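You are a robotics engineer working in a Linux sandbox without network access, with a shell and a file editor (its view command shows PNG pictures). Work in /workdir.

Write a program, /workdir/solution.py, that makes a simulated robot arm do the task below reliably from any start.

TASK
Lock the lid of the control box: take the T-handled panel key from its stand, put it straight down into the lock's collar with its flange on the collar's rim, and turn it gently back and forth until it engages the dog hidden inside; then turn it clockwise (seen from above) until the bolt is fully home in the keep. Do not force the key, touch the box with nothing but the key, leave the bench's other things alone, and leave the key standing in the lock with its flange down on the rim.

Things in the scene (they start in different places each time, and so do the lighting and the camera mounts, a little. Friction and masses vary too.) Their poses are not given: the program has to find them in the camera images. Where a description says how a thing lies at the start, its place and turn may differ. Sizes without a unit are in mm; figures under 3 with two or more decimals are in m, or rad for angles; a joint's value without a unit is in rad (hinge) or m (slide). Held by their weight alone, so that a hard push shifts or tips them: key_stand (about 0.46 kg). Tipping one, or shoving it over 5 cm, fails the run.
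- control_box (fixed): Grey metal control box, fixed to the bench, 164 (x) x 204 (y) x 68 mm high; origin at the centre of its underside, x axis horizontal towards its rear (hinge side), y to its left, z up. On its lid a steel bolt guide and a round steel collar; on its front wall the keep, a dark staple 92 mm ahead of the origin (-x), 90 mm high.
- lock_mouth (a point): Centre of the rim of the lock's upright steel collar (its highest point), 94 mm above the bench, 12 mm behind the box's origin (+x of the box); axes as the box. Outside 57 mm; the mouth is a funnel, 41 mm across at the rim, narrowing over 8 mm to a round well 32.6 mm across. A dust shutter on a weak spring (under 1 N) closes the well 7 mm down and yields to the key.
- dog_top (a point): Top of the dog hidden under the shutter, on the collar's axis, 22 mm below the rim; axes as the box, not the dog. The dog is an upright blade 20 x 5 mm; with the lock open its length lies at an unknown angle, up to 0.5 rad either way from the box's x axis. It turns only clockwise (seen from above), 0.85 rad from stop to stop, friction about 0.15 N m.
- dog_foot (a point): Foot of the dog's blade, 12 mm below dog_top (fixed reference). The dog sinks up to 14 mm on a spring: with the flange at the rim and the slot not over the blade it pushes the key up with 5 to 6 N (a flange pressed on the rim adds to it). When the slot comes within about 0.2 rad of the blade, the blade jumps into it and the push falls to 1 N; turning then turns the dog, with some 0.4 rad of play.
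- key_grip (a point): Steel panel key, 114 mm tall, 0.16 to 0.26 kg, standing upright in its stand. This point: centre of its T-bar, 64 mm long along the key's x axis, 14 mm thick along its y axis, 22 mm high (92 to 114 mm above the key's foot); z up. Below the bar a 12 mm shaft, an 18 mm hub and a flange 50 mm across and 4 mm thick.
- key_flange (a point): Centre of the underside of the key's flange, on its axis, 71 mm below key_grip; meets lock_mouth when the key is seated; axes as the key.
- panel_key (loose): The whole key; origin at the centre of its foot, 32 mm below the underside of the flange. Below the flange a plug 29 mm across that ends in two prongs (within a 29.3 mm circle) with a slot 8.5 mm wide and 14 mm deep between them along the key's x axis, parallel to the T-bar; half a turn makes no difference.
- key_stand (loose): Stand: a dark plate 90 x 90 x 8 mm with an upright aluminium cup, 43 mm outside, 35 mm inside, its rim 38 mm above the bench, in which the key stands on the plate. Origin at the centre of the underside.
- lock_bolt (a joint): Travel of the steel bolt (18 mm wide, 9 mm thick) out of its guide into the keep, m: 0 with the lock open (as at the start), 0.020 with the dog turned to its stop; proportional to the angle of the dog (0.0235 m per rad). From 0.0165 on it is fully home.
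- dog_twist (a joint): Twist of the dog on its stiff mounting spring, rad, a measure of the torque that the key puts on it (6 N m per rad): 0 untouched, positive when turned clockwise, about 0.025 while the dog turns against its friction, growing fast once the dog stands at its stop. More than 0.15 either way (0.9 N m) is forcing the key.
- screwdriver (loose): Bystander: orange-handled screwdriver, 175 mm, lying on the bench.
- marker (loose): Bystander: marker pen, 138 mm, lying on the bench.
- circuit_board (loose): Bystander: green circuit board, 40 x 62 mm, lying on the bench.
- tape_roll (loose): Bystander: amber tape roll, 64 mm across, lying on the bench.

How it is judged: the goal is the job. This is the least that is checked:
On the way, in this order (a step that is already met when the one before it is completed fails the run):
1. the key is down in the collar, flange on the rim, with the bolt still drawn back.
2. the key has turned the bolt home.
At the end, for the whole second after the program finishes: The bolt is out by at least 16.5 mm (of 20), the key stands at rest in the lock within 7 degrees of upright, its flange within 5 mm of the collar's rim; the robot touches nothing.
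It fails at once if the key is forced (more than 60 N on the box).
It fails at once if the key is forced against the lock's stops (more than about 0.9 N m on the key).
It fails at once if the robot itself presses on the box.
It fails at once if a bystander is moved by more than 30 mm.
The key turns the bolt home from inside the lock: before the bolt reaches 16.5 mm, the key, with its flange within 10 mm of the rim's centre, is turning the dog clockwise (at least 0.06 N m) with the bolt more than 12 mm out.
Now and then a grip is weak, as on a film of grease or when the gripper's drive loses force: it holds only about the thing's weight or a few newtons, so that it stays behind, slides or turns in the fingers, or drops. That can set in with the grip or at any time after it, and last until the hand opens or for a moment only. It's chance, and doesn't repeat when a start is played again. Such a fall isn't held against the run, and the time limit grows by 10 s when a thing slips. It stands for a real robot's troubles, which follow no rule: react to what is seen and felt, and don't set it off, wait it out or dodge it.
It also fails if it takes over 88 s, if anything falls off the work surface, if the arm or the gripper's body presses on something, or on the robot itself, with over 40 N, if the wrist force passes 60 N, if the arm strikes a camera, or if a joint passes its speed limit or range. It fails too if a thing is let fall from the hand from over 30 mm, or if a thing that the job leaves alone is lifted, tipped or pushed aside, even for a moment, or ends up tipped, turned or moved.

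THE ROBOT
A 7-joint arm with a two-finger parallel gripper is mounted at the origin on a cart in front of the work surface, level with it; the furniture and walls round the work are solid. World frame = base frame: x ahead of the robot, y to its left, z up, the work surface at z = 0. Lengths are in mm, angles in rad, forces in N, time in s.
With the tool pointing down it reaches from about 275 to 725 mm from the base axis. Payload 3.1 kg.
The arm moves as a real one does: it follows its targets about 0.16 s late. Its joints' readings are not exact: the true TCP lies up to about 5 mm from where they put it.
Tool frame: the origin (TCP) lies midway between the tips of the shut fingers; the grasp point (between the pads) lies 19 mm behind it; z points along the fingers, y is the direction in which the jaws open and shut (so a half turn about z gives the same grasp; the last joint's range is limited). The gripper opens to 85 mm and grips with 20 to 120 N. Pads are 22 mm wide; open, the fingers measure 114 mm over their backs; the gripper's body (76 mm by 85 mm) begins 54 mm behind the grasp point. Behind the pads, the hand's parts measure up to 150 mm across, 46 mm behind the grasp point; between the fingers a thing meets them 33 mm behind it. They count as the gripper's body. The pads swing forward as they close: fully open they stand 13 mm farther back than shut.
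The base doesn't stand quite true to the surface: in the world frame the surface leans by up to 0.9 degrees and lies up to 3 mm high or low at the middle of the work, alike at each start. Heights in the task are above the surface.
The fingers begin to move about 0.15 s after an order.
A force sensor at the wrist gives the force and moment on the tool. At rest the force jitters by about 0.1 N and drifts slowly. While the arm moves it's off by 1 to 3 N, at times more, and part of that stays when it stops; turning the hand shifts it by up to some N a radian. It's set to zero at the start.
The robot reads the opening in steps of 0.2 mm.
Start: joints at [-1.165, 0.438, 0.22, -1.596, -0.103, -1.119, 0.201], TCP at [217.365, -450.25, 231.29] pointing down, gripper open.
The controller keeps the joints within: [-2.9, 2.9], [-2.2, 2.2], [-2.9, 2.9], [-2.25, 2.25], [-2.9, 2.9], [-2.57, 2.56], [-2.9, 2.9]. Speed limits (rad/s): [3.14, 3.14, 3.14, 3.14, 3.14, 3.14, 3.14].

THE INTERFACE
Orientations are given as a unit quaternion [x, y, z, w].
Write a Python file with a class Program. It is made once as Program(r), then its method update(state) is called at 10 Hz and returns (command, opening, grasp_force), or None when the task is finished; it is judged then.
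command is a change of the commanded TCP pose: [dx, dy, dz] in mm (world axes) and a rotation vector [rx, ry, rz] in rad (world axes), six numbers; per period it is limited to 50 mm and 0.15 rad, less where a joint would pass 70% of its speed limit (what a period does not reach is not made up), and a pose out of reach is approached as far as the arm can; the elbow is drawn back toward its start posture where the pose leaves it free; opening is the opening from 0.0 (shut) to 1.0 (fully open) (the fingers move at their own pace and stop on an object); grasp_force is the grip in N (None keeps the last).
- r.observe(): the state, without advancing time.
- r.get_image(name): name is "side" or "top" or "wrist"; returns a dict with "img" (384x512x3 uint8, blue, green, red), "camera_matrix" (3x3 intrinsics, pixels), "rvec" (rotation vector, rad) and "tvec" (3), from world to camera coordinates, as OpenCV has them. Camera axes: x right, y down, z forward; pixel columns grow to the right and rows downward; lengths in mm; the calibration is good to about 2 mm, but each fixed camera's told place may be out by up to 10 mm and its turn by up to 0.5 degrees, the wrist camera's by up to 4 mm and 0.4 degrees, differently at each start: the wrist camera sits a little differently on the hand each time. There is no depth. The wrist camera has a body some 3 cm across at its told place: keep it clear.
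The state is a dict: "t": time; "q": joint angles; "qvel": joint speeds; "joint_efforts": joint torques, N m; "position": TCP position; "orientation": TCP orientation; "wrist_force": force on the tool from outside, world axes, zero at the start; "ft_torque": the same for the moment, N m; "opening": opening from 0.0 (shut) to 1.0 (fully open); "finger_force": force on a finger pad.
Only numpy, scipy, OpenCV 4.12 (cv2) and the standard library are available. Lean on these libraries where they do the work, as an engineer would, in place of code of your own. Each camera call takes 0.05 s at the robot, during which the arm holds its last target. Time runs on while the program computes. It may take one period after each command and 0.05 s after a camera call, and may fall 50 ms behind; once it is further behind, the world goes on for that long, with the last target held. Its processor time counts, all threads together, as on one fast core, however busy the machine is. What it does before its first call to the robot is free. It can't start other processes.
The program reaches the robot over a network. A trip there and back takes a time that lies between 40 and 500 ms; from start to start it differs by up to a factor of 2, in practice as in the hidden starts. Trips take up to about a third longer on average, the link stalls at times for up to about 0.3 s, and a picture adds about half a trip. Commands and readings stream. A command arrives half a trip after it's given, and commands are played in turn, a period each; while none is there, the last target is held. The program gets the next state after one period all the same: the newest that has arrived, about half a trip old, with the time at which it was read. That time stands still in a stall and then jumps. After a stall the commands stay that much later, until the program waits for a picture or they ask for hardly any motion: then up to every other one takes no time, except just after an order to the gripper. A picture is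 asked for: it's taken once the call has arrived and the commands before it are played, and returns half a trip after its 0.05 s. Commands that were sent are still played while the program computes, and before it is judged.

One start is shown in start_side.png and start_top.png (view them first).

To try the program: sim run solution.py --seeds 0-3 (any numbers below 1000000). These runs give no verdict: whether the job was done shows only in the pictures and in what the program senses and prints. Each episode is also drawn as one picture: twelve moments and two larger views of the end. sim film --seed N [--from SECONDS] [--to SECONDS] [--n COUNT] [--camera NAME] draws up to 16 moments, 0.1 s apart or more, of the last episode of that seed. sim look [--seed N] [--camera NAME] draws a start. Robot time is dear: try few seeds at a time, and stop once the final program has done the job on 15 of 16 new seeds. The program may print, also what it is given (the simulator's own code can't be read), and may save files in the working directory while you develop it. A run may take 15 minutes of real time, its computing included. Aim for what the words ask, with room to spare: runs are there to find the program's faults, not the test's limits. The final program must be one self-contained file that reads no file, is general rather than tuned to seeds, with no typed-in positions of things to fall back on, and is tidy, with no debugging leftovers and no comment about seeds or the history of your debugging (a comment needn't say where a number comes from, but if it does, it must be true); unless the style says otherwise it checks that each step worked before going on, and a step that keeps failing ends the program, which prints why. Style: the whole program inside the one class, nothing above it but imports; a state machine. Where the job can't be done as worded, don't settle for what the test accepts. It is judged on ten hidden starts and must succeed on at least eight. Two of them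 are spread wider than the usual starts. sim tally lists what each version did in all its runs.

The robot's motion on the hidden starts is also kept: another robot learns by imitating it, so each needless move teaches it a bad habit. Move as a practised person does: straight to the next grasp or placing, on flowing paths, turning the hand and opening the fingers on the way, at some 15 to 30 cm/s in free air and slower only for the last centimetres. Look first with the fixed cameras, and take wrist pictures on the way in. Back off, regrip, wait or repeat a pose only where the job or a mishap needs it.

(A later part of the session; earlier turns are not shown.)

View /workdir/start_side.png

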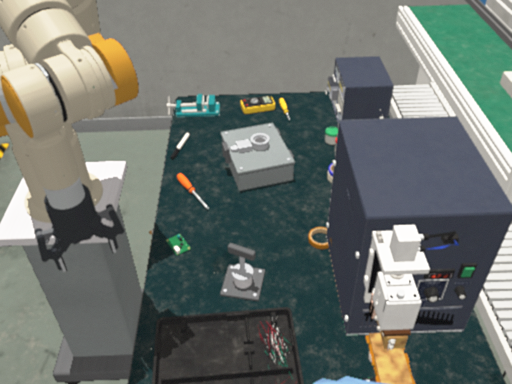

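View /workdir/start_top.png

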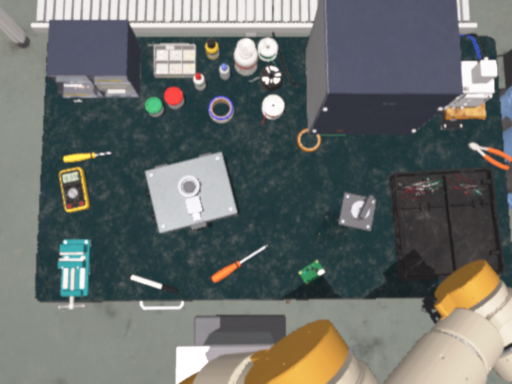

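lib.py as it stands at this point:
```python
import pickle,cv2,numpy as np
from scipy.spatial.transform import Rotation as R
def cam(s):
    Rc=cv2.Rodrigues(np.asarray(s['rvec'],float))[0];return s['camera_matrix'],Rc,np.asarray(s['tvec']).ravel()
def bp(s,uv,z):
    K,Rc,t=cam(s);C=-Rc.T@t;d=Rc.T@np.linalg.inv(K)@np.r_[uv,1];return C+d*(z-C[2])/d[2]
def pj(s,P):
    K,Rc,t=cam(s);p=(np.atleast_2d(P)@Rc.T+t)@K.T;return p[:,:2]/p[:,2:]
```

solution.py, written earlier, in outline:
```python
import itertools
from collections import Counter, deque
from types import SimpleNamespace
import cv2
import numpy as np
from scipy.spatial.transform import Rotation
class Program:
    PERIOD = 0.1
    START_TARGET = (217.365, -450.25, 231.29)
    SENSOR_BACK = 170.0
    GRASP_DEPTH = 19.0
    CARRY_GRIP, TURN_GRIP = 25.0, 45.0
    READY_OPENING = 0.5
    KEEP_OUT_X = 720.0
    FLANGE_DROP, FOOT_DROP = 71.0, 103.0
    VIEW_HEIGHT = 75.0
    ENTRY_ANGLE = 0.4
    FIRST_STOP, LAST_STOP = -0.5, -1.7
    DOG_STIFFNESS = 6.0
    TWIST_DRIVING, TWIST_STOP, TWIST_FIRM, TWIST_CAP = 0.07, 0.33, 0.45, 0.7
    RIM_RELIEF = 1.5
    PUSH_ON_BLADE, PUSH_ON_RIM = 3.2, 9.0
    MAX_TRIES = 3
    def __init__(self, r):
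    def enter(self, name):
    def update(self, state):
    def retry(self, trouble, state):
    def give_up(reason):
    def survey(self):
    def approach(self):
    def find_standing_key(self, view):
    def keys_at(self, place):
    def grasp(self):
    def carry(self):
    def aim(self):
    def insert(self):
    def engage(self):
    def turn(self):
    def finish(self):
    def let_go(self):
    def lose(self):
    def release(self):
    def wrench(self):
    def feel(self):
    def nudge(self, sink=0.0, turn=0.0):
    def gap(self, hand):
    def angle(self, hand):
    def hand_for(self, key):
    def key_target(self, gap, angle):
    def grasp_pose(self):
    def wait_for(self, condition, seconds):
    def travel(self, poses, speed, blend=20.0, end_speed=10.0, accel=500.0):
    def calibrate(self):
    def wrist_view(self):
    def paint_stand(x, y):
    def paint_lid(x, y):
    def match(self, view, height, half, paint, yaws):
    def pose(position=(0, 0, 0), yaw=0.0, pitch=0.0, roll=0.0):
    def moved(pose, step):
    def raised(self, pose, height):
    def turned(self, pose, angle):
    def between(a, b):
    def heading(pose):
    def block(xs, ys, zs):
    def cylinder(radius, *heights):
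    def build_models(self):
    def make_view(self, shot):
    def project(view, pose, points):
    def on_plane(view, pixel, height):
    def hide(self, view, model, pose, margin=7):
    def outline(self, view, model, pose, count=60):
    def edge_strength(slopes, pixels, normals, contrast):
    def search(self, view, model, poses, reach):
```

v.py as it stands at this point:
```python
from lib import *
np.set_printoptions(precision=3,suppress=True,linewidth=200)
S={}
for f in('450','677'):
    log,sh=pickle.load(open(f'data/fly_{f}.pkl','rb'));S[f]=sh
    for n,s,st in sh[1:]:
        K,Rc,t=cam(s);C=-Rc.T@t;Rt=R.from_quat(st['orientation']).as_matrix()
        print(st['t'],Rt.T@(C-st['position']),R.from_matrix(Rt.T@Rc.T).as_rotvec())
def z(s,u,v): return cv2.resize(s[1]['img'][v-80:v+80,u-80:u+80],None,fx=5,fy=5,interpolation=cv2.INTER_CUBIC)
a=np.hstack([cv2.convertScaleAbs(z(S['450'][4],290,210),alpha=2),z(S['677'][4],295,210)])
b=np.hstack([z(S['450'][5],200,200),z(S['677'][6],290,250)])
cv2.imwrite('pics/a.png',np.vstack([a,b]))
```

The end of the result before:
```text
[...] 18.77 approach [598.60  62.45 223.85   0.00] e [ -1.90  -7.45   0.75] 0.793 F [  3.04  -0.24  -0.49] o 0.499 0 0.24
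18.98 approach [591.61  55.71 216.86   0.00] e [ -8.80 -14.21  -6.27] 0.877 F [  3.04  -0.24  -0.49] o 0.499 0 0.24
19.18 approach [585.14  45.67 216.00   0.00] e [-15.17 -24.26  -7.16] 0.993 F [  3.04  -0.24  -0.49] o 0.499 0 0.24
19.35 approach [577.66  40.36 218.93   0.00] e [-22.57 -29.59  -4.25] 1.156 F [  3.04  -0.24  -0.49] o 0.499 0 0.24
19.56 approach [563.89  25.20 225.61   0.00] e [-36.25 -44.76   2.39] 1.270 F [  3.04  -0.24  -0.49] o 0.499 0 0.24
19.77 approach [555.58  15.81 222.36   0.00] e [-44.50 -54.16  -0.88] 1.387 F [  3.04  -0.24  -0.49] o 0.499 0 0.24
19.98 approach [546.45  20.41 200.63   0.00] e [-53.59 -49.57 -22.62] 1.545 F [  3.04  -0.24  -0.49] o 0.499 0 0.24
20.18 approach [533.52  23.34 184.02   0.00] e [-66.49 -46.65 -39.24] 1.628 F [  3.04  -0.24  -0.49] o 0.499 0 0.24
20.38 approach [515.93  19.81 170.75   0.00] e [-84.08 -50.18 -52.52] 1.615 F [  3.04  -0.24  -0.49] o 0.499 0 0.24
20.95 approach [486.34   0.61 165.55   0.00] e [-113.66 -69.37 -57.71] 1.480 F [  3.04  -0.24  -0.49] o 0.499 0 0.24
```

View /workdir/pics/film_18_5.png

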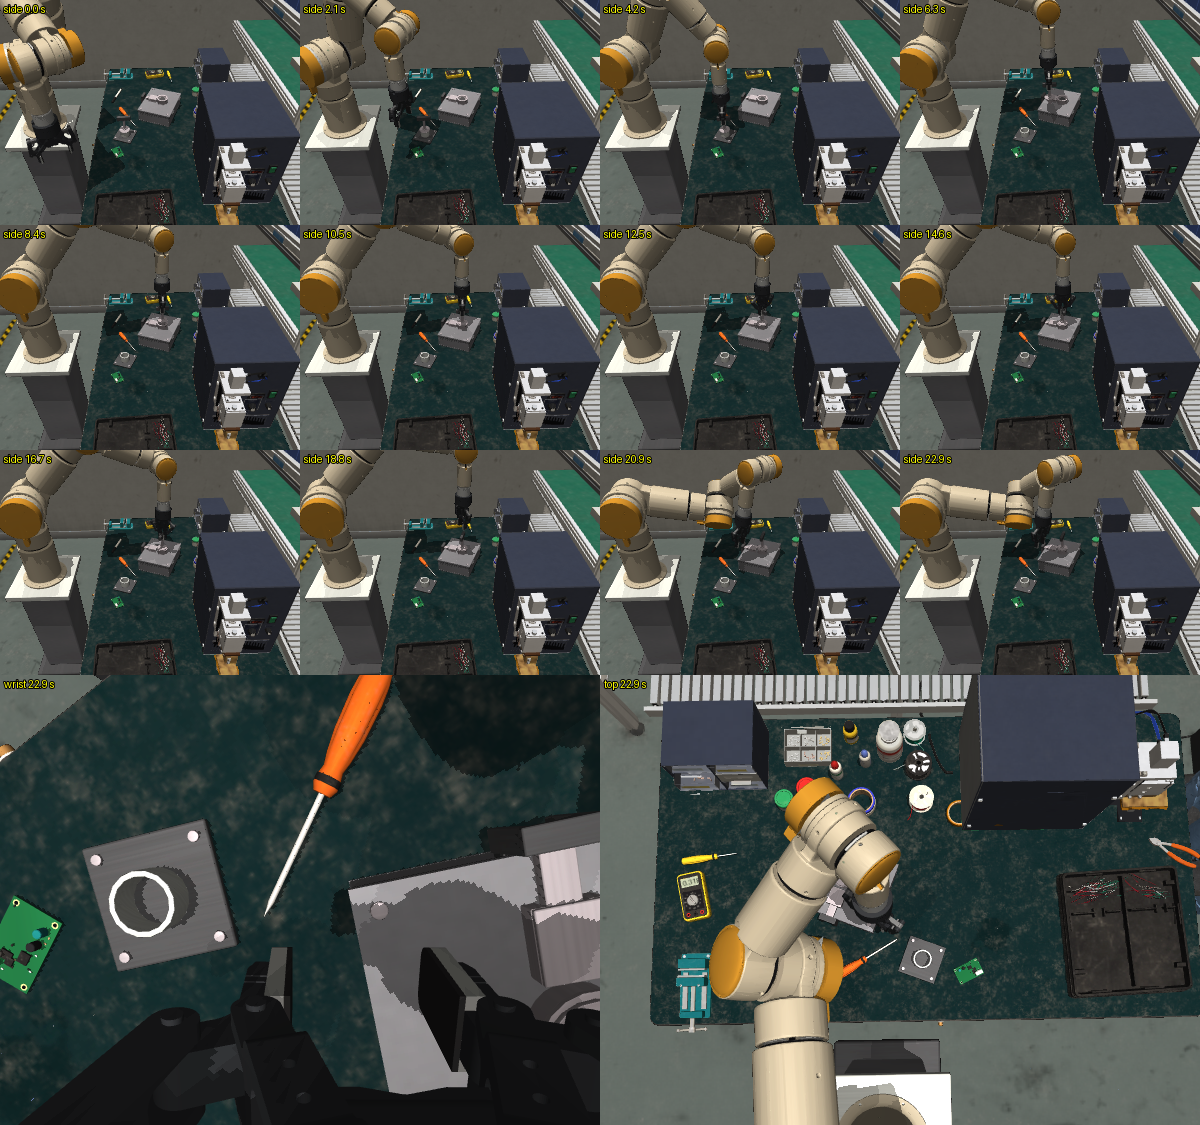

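```bash
cd /workdir; cat > plot.py <<'E'
import numpy as np,cv2
def panel(series,xr,yr,title,size=(640,300)):
    w,h=size;im=np.full((h,w,3),255,np.uint8)
    f=lambda x,y:np.c_[(np.asarray(x)-xr[0])/(xr[1]-xr[0])*w,h-(np.clip(y,yr[0],yr[1])-yr[0])/(yr[1]-yr[0])*h].astype(np.int32)
    def ticks(a,b):
        st=10**np.floor(np.log10(abs(b-a)/4));st*= 5 if abs(b-a)/st>25 else 2 if abs(b-a)/st>12 else 1
        return np.arange(np.ceil(min(a,b)/st)*st,max(a,b),st)
    for x in ticks(*xr):
        p=f([x,x],yr);cv2.line(im,tuple(p[0]),tuple(p[1]),(225,)*3);cv2.putText(im,'%g'%round(x,3),(p[0][0],h-3),0,.35,(0,0,0))
    for y in ticks(*yr):
        p=f(xr,[y,y]);cv2.line(im,tuple(p[0]),tuple(p[1]),(225,)*3);cv2.putText(im,'%g'%round(y,3),(2,p[0][1]),0,.35,(0,0,0))
    for (x,y),c in zip(series,[(255,0,0),(0,0,255),(0,150,0),(0,160,255),(160,0,160),(0,0,0)]):
        if len(x): cv2.polylines(im,[f(x,y)],False,c,1,16)
    cv2.putText(im,title,(40,14),0,.5,(0,0,0));cv2.rectangle(im,(0,0),(w-1,h-1),0);return im
def grid(ims,n,path='pics/a.png'):
    while len(ims)%n: ims.append(ims[0]*0)
    cv2.imwrite(path,np.vstack([np.hstack(ims[i:i+n]) for i in range(0,len(ims),n)]))
E
cat > d.py <<'E'
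from lib import *
from plot import *
ims=[]
for i in (33444,35870,27921,42667,34829,37254,70482):
    log,_,_=pickle.load(open(f'data/run_{i}.pkl','rb'))
    yaw=np.unwrap([np.arctan2(l['hand'][0,1],-l['hand'][1,1]) for l in log]);ph=np.array([l['phase'] for l in log])
    tz=[]
    for l in log:
        H=l['hand'];r=H[:3,2]*151+[0,0,-103];tz.append(l['st']['ft_torque']@r/r[2])
    tz=np.array(tz);fz=np.array([l['st']['wrist_force'][2] for l in log])
    G=[np.isin(ph,g) for g in(['approach','grasp'],['carry','aim','insert'],['engage','turn','finish'])]
    ims.append(panel([(yaw[g],tz[g]) for g in G],(-2.3,1.1),(-.2,.5),'twist %d lean %.2f'%(i,np.arccos(-H[2,2]))))
    ims.append(panel([(yaw[g],fz[g]) for g in G],(-2.3,1.1),(-6,14),'fz'))
grid(ims,4)
E
python3 d.py
```

View /workdir/pics/a.png

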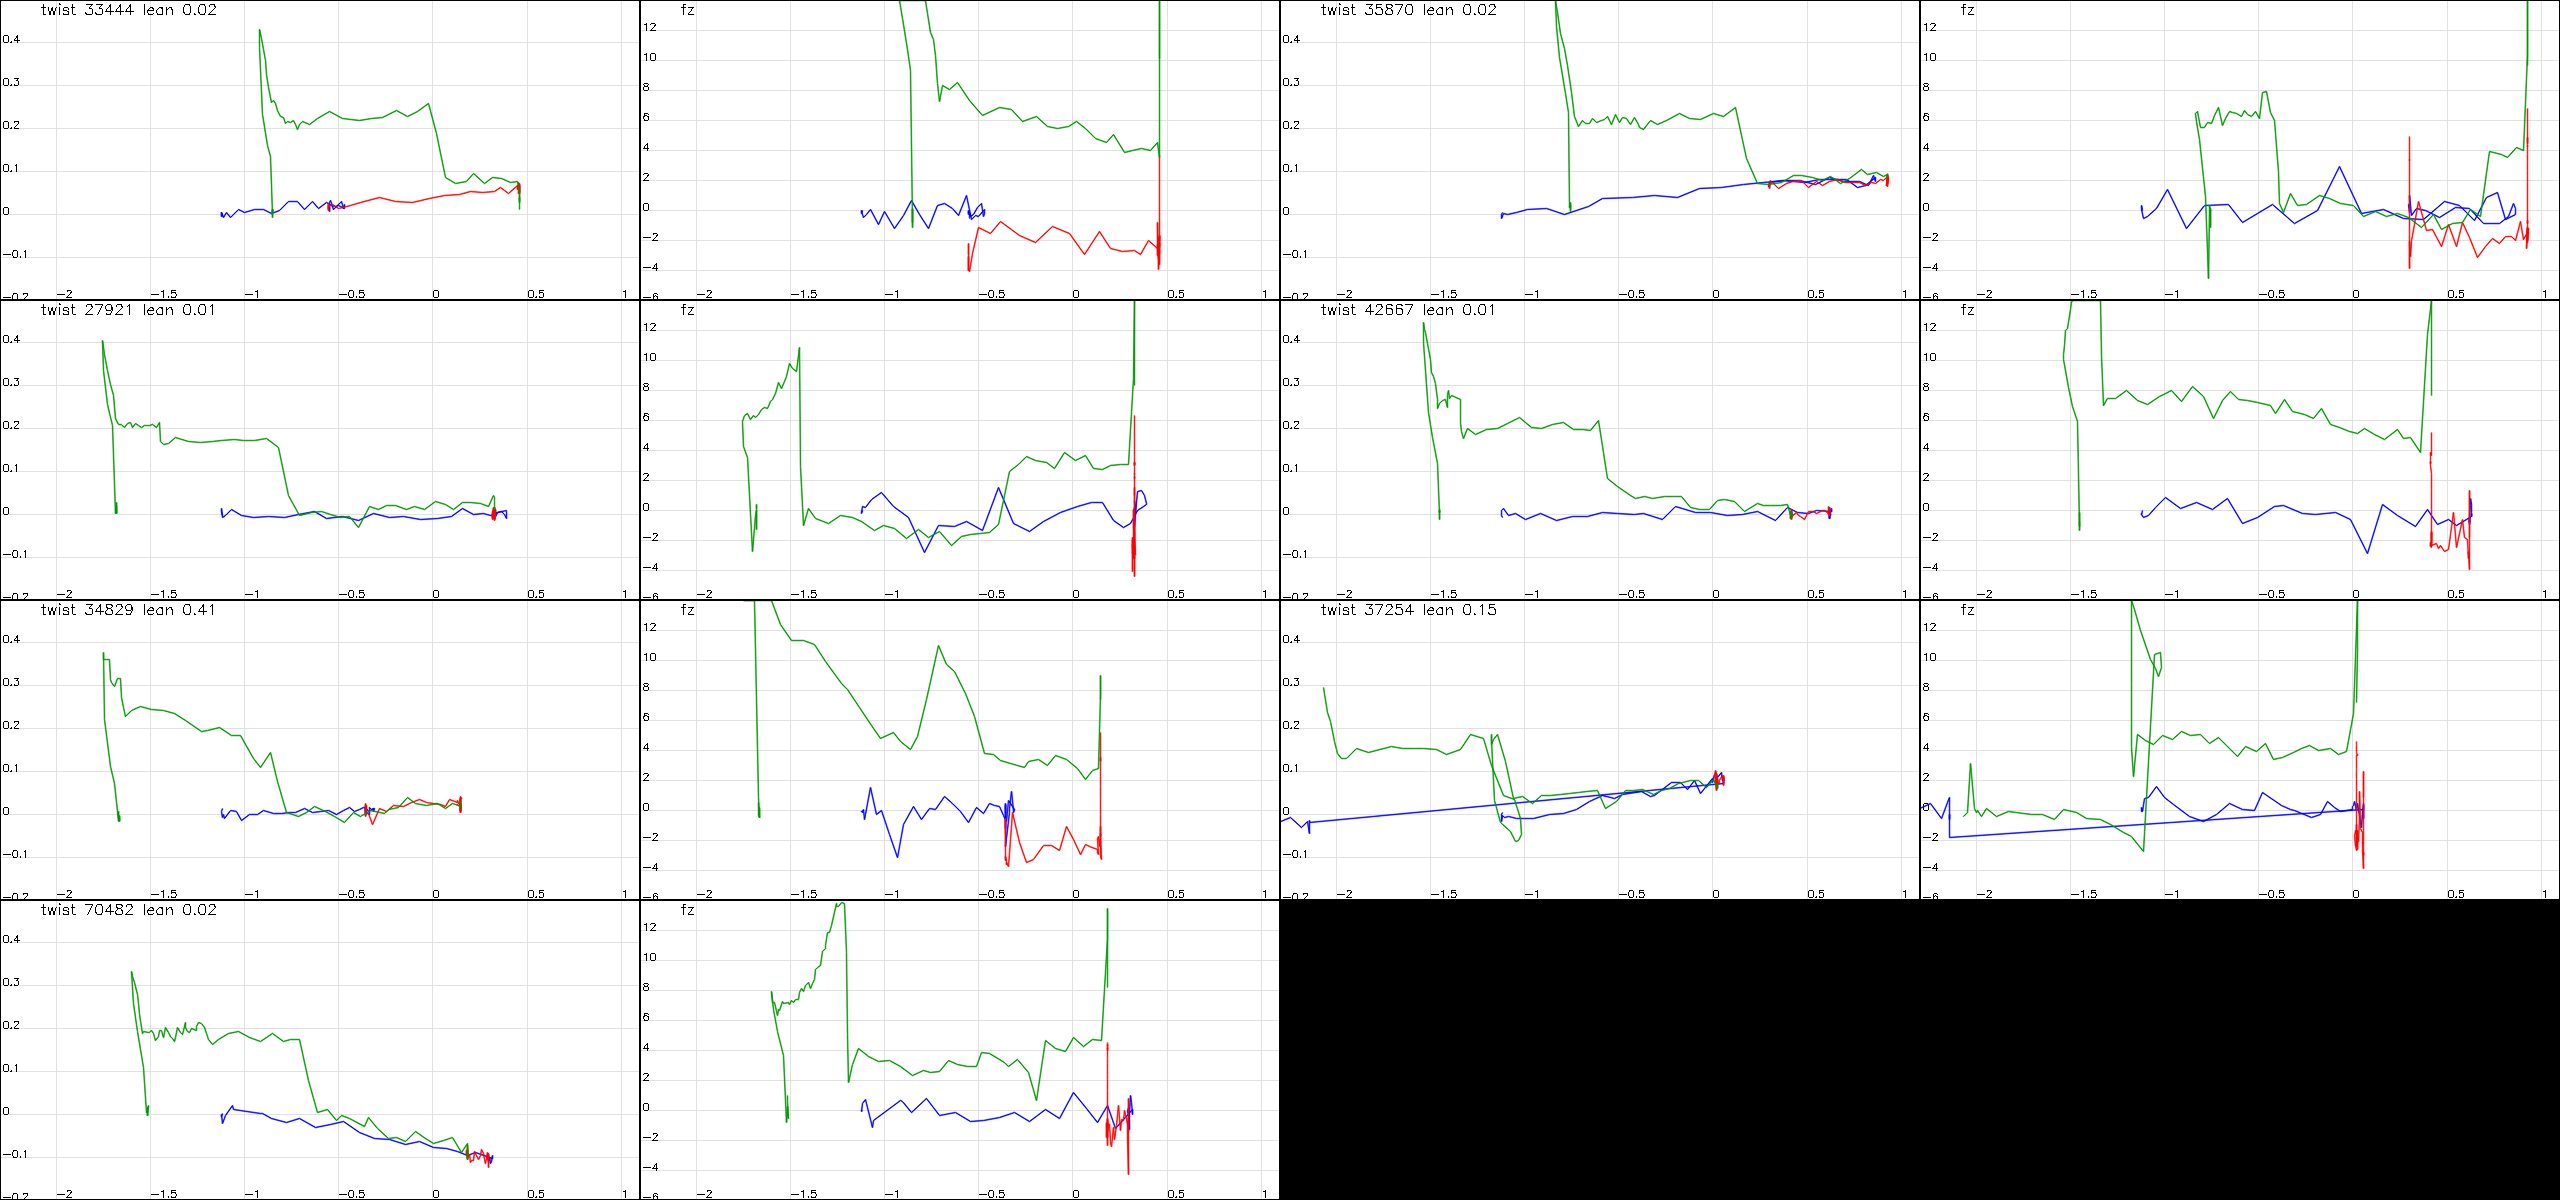

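```bash
cd /workdir; cat > k.py <<'E'
from lib import *
from solution import Program
np.set_printoptions(precision=3,suppress=True,linewidth=200)
class Rb:
    def get_image(s,n): return s.shot
rb=Rb();P=Program(rb)
def sethand(st):
    P.state=st;P.hand=P.pose(st['position']);P.hand[:3,:3]=R.from_quat(st['orientation']).as_matrix()
V=[]
for i in (33444,35870,27921,42667,34829,70482):
    log,shots,fits=pickle.load(open(f'data/run_{i}.pkl','rb'))
    rb.shot=shots[1][1];sethand(shots[1][2]);P.calibrate()
    for j,which in((2,-1),(3,0),(4,0)):
        rb.shot=shots[j][1];sethand(shots[j][2]);v=P.wrist_view()
        p=[f for f in fits if f[0]==j][which][2];V.append((v,P.pose(p[:3,3],P.heading(p)),shots[j][1]['img']))
def model(r,L,W,H,F,fz=-67):
    ball=P.block(*[(-1,0,1)]*3);ball=ball[ball.any(axis=1)];ball*=r/np.linalg.norm(ball,axis=1,keepdims=True)
    bar=(P.block((r-L,L-r),(r-W,W-r),(r-11,H-r))[:,None]+ball).reshape(-1,3)
    return [(bar,0,True),(P.cylinder(F,fz,-71),0,True)]
def ev(x):
    m=model(*x);S=[];tl=[]
    for v,p,_ in V:
        q,s=P.fit(v,m,p,[5,5,5,.003,.003,.1],reaches=(3,2,2))
        _,px,n,c=P.outline(v,m,q,120);S.append(np.sqrt(np.clip(P.edge_strength(v.relative,px[:,None],n,c),0,None)).mean())
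        q2,s=P.fit(v,m,q,[5,5,5,.05,.05,.1],reaches=(2,2));tl.append(np.r_[v.hand[:3,:2].T@q2[:3,2],q[2,3]-p[2,3]])
    return np.mean(S),np.array(tl).reshape(-1,3,3).mean(0).ravel()
x=[3,32,7,11,25];b=ev(x);print(x,b)
for st in(1,.5,.25):
  for k in(0,1,2,4):
    for sg in(1,-1):
        y=list(x);y[k]+=sg*st;e=ev(y)
        if e[0]>b[0]:x,b=y,e;print(x,b);break
ims=[]
for v,p,img in V[3:9]:
    m=model(*x);q,s=P.fit(v,m,p,[5,5,5,.003,.003,.1],reaches=(3,2,2));px=P.outline(v,m,q)[1];c=px.mean(0).astype(int)-80
    im=cv2.resize(img[c[1]:c[1]+160,c[0]:c[0]+160],None,fx=4,fy=4,interpolation=cv2.INTER_CUBIC)
    for u in px:cv2.circle(im,tuple(((u-c+.5)*4-.5).round().astype(int)),1,(0,0,255),-1)
    ims.append(im)
from plot import grid;grid(ims,3)
E
python3 k.py
```

View /workdir/pics/a.png

```text
[3, 32, 7, 11, 25] (np.float64(0.28562691935523027), array([ 0.053,  0.009,  0.681,  0.079,  0.006,  0.418,  0.079, -0.005,  1.279]))
[2.5, 32, 7, 11, 25] (np.float64(0.28572884950117056), array([ 0.053,  0.01 , -0.257,  0.075,  0.008, -0.402,  0.078, -0.003,  0.509]))
[2.5, 32.5, 7, 11, 25] (np.float64(0.28720655531524886), array([ 0.05 ,  0.011, -1.213,  0.068,  0.007, -0.335,  0.094, -0.005, -0.363]))
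[2.75, 32.5, 7, 11, 25] (np.float64(0.2881349392846343), array([ 0.05 ,  0.011, -0.806,  0.07 ,  0.007, -0.165,  0.086, -0.002, -0.108]))
[2.75, 32.5, 7, 11, 25.25] (np.float64(0.2884730868466049), array([ 0.049,  0.011, -1.542,  0.074,  0.007, -0.643,  0.086, -0.003, -0.212]))
```

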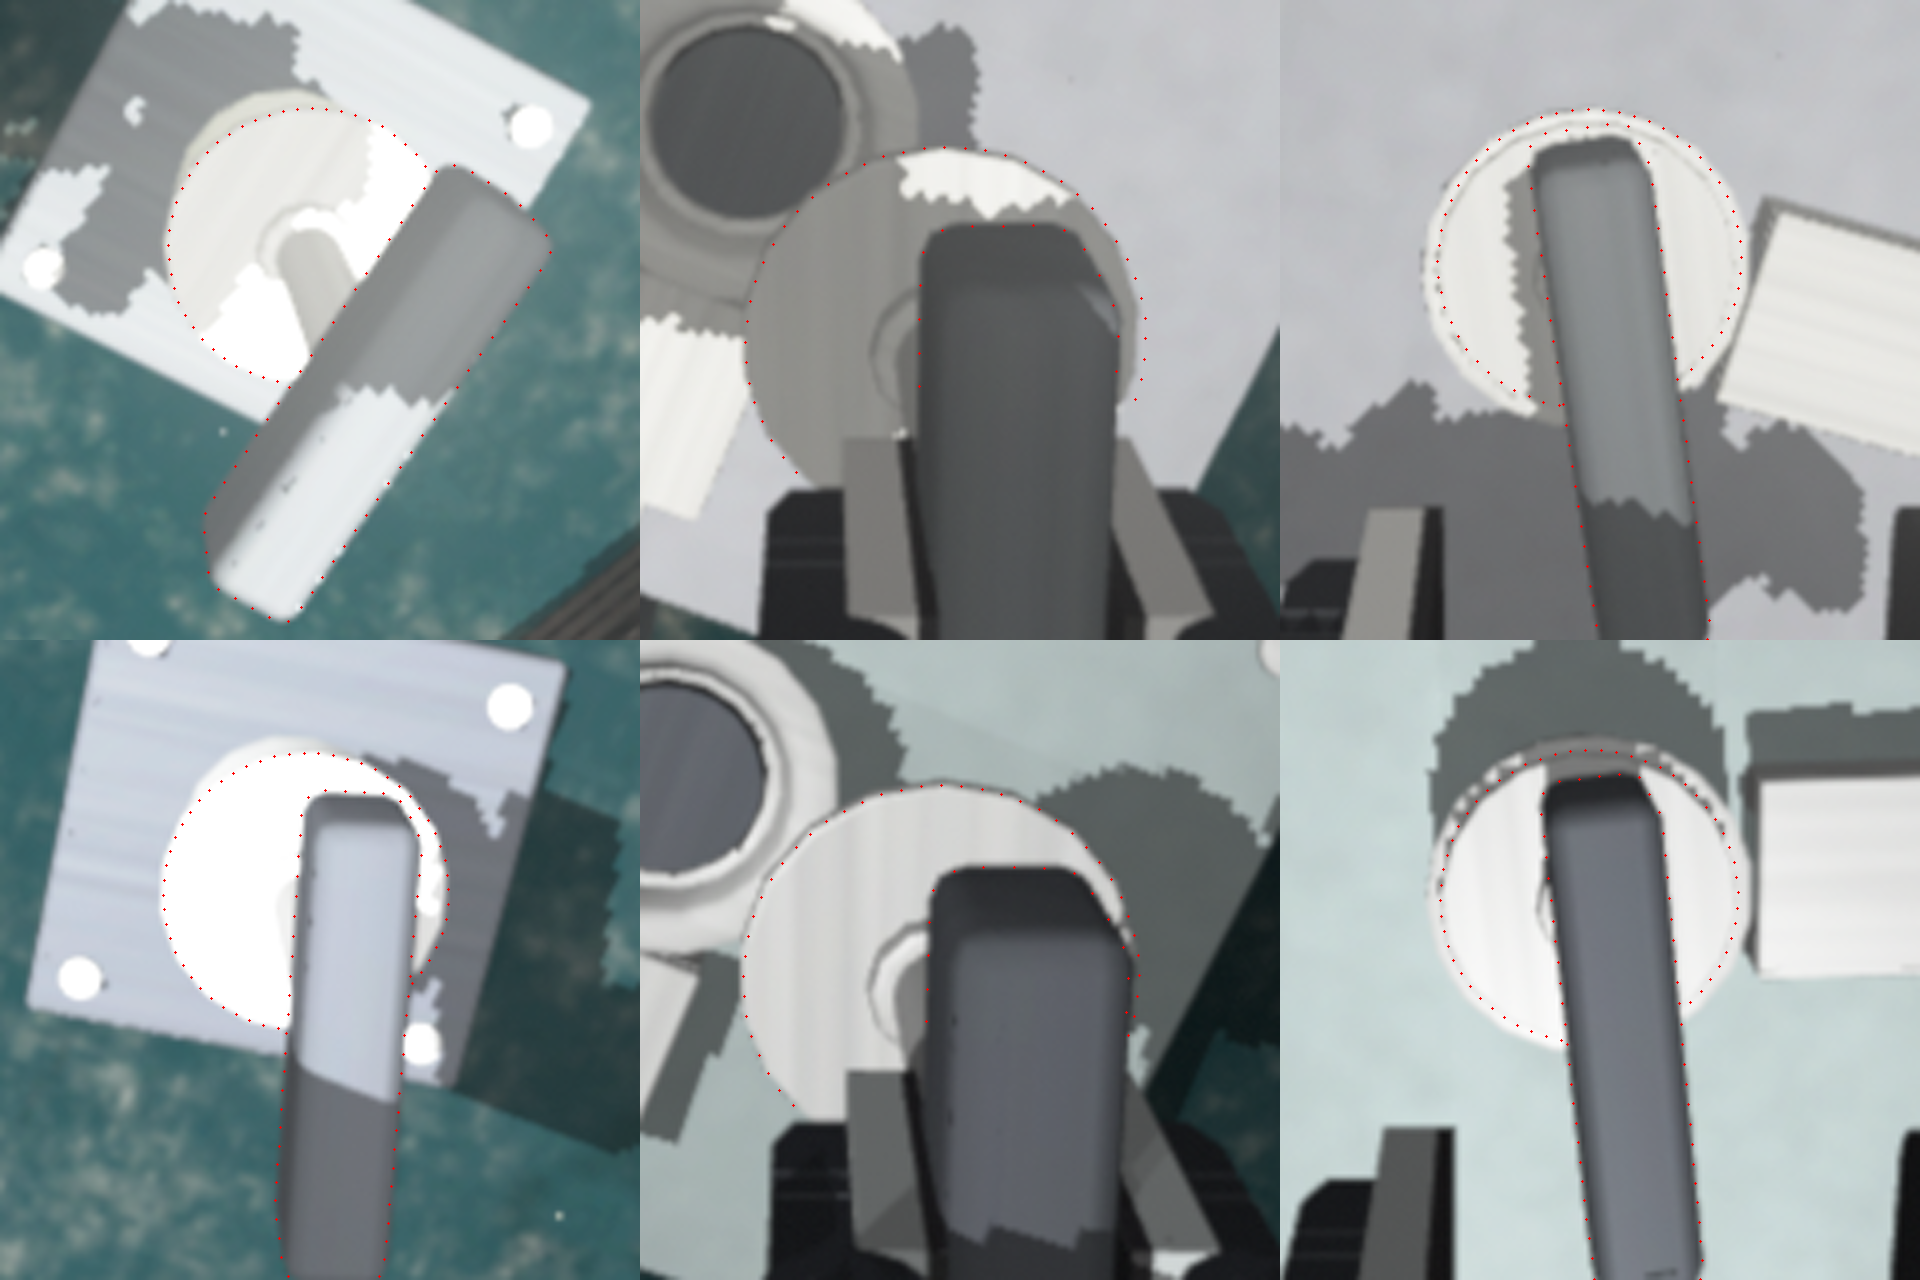

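```bash
cd /workdir; cat > y.py <<'E'
from lib import *
from solution import Program
import time
np.set_printoptions(precision=2,suppress=True,linewidth=200)
class Rb:
    def get_image(s,n): return s.d[n]
rb=Rb();P=Program(rb)
for i,tr in enumerate([-.55,.3,.33,.62,-.36,.05,.29,.2]):
    rb.d=d=pickle.load(open(f'data/s{i}.pkl','rb'));top=P.make_view(d['top']);side=P.make_view(d['side'])
    plate,_=P.match(top,8,58,P.paint_stand,np.arange(20)*np.pi/40)
    st,_=P.fit(top,P.stand_model,P.raised(plate,-8),[5,5,.1,.001,.001,.1],reaches=(2,2))
    k=P.search(top,P.key_model,P.keys_at(P.raised(st,111)),0)
    t=time.time()
    k2=P.search(side,P.key_model+P.plug_model,P.keys_at(P.raised(st,111)),32)
    k3,s=P.fit(side,P.key_model,k2,[5,5,1,.001,.001,.2],reaches=(2,2))
    print(tr,'%.2f %.2f %.2f %.2f'%(P.heading(k),P.heading(k2),P.heading(k3),s),k2[:3,3]-k[:3,3],time.time()-t)
log,sh=pickle.load(open('data/fly_677.pkl','rb'))
for u in[(281,174),(500,175)]:print(bp(sh[4][1],u,-5))
E
python3 y.py
```

```text
-0.55 -0.47 -0.47 -0.53 0.71 [-10.67   0.82   0.  ] 0.06055927276611328
0.3 0.86 0.31 0.31 0.78 [  9.18 -24.8   -0.  ] 0.0696401596069336
0.33 0.39 0.31 0.34 0.82 [0.11 8.14 0.  ] 0.05637764930725098
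0.62 0.63 0.55 0.65 0.65 [ 4.59 -0.06  0.  ] 0.07320475578308105
-0.36 -0.31 -0.31 -0.39 0.84 [ 9.74 -7.87  0.  ] 0.05871772766113281
0.05 -0.00 0.08 0.12 0.82 [-5.85  8.64  0.  ] 0.05977821350097656
0.29 0.31 0.31 0.30 0.87 [5.18 6.12 0.  ] 0.06870412826538086
0.2 0.24 0.24 0.24 0.76 [-9.15  0.03 -0.  ] 0.06578445434570312
[ 724.99 -209.53   -5.  ]
[ 724.05 -390.58   -5.  ]
```

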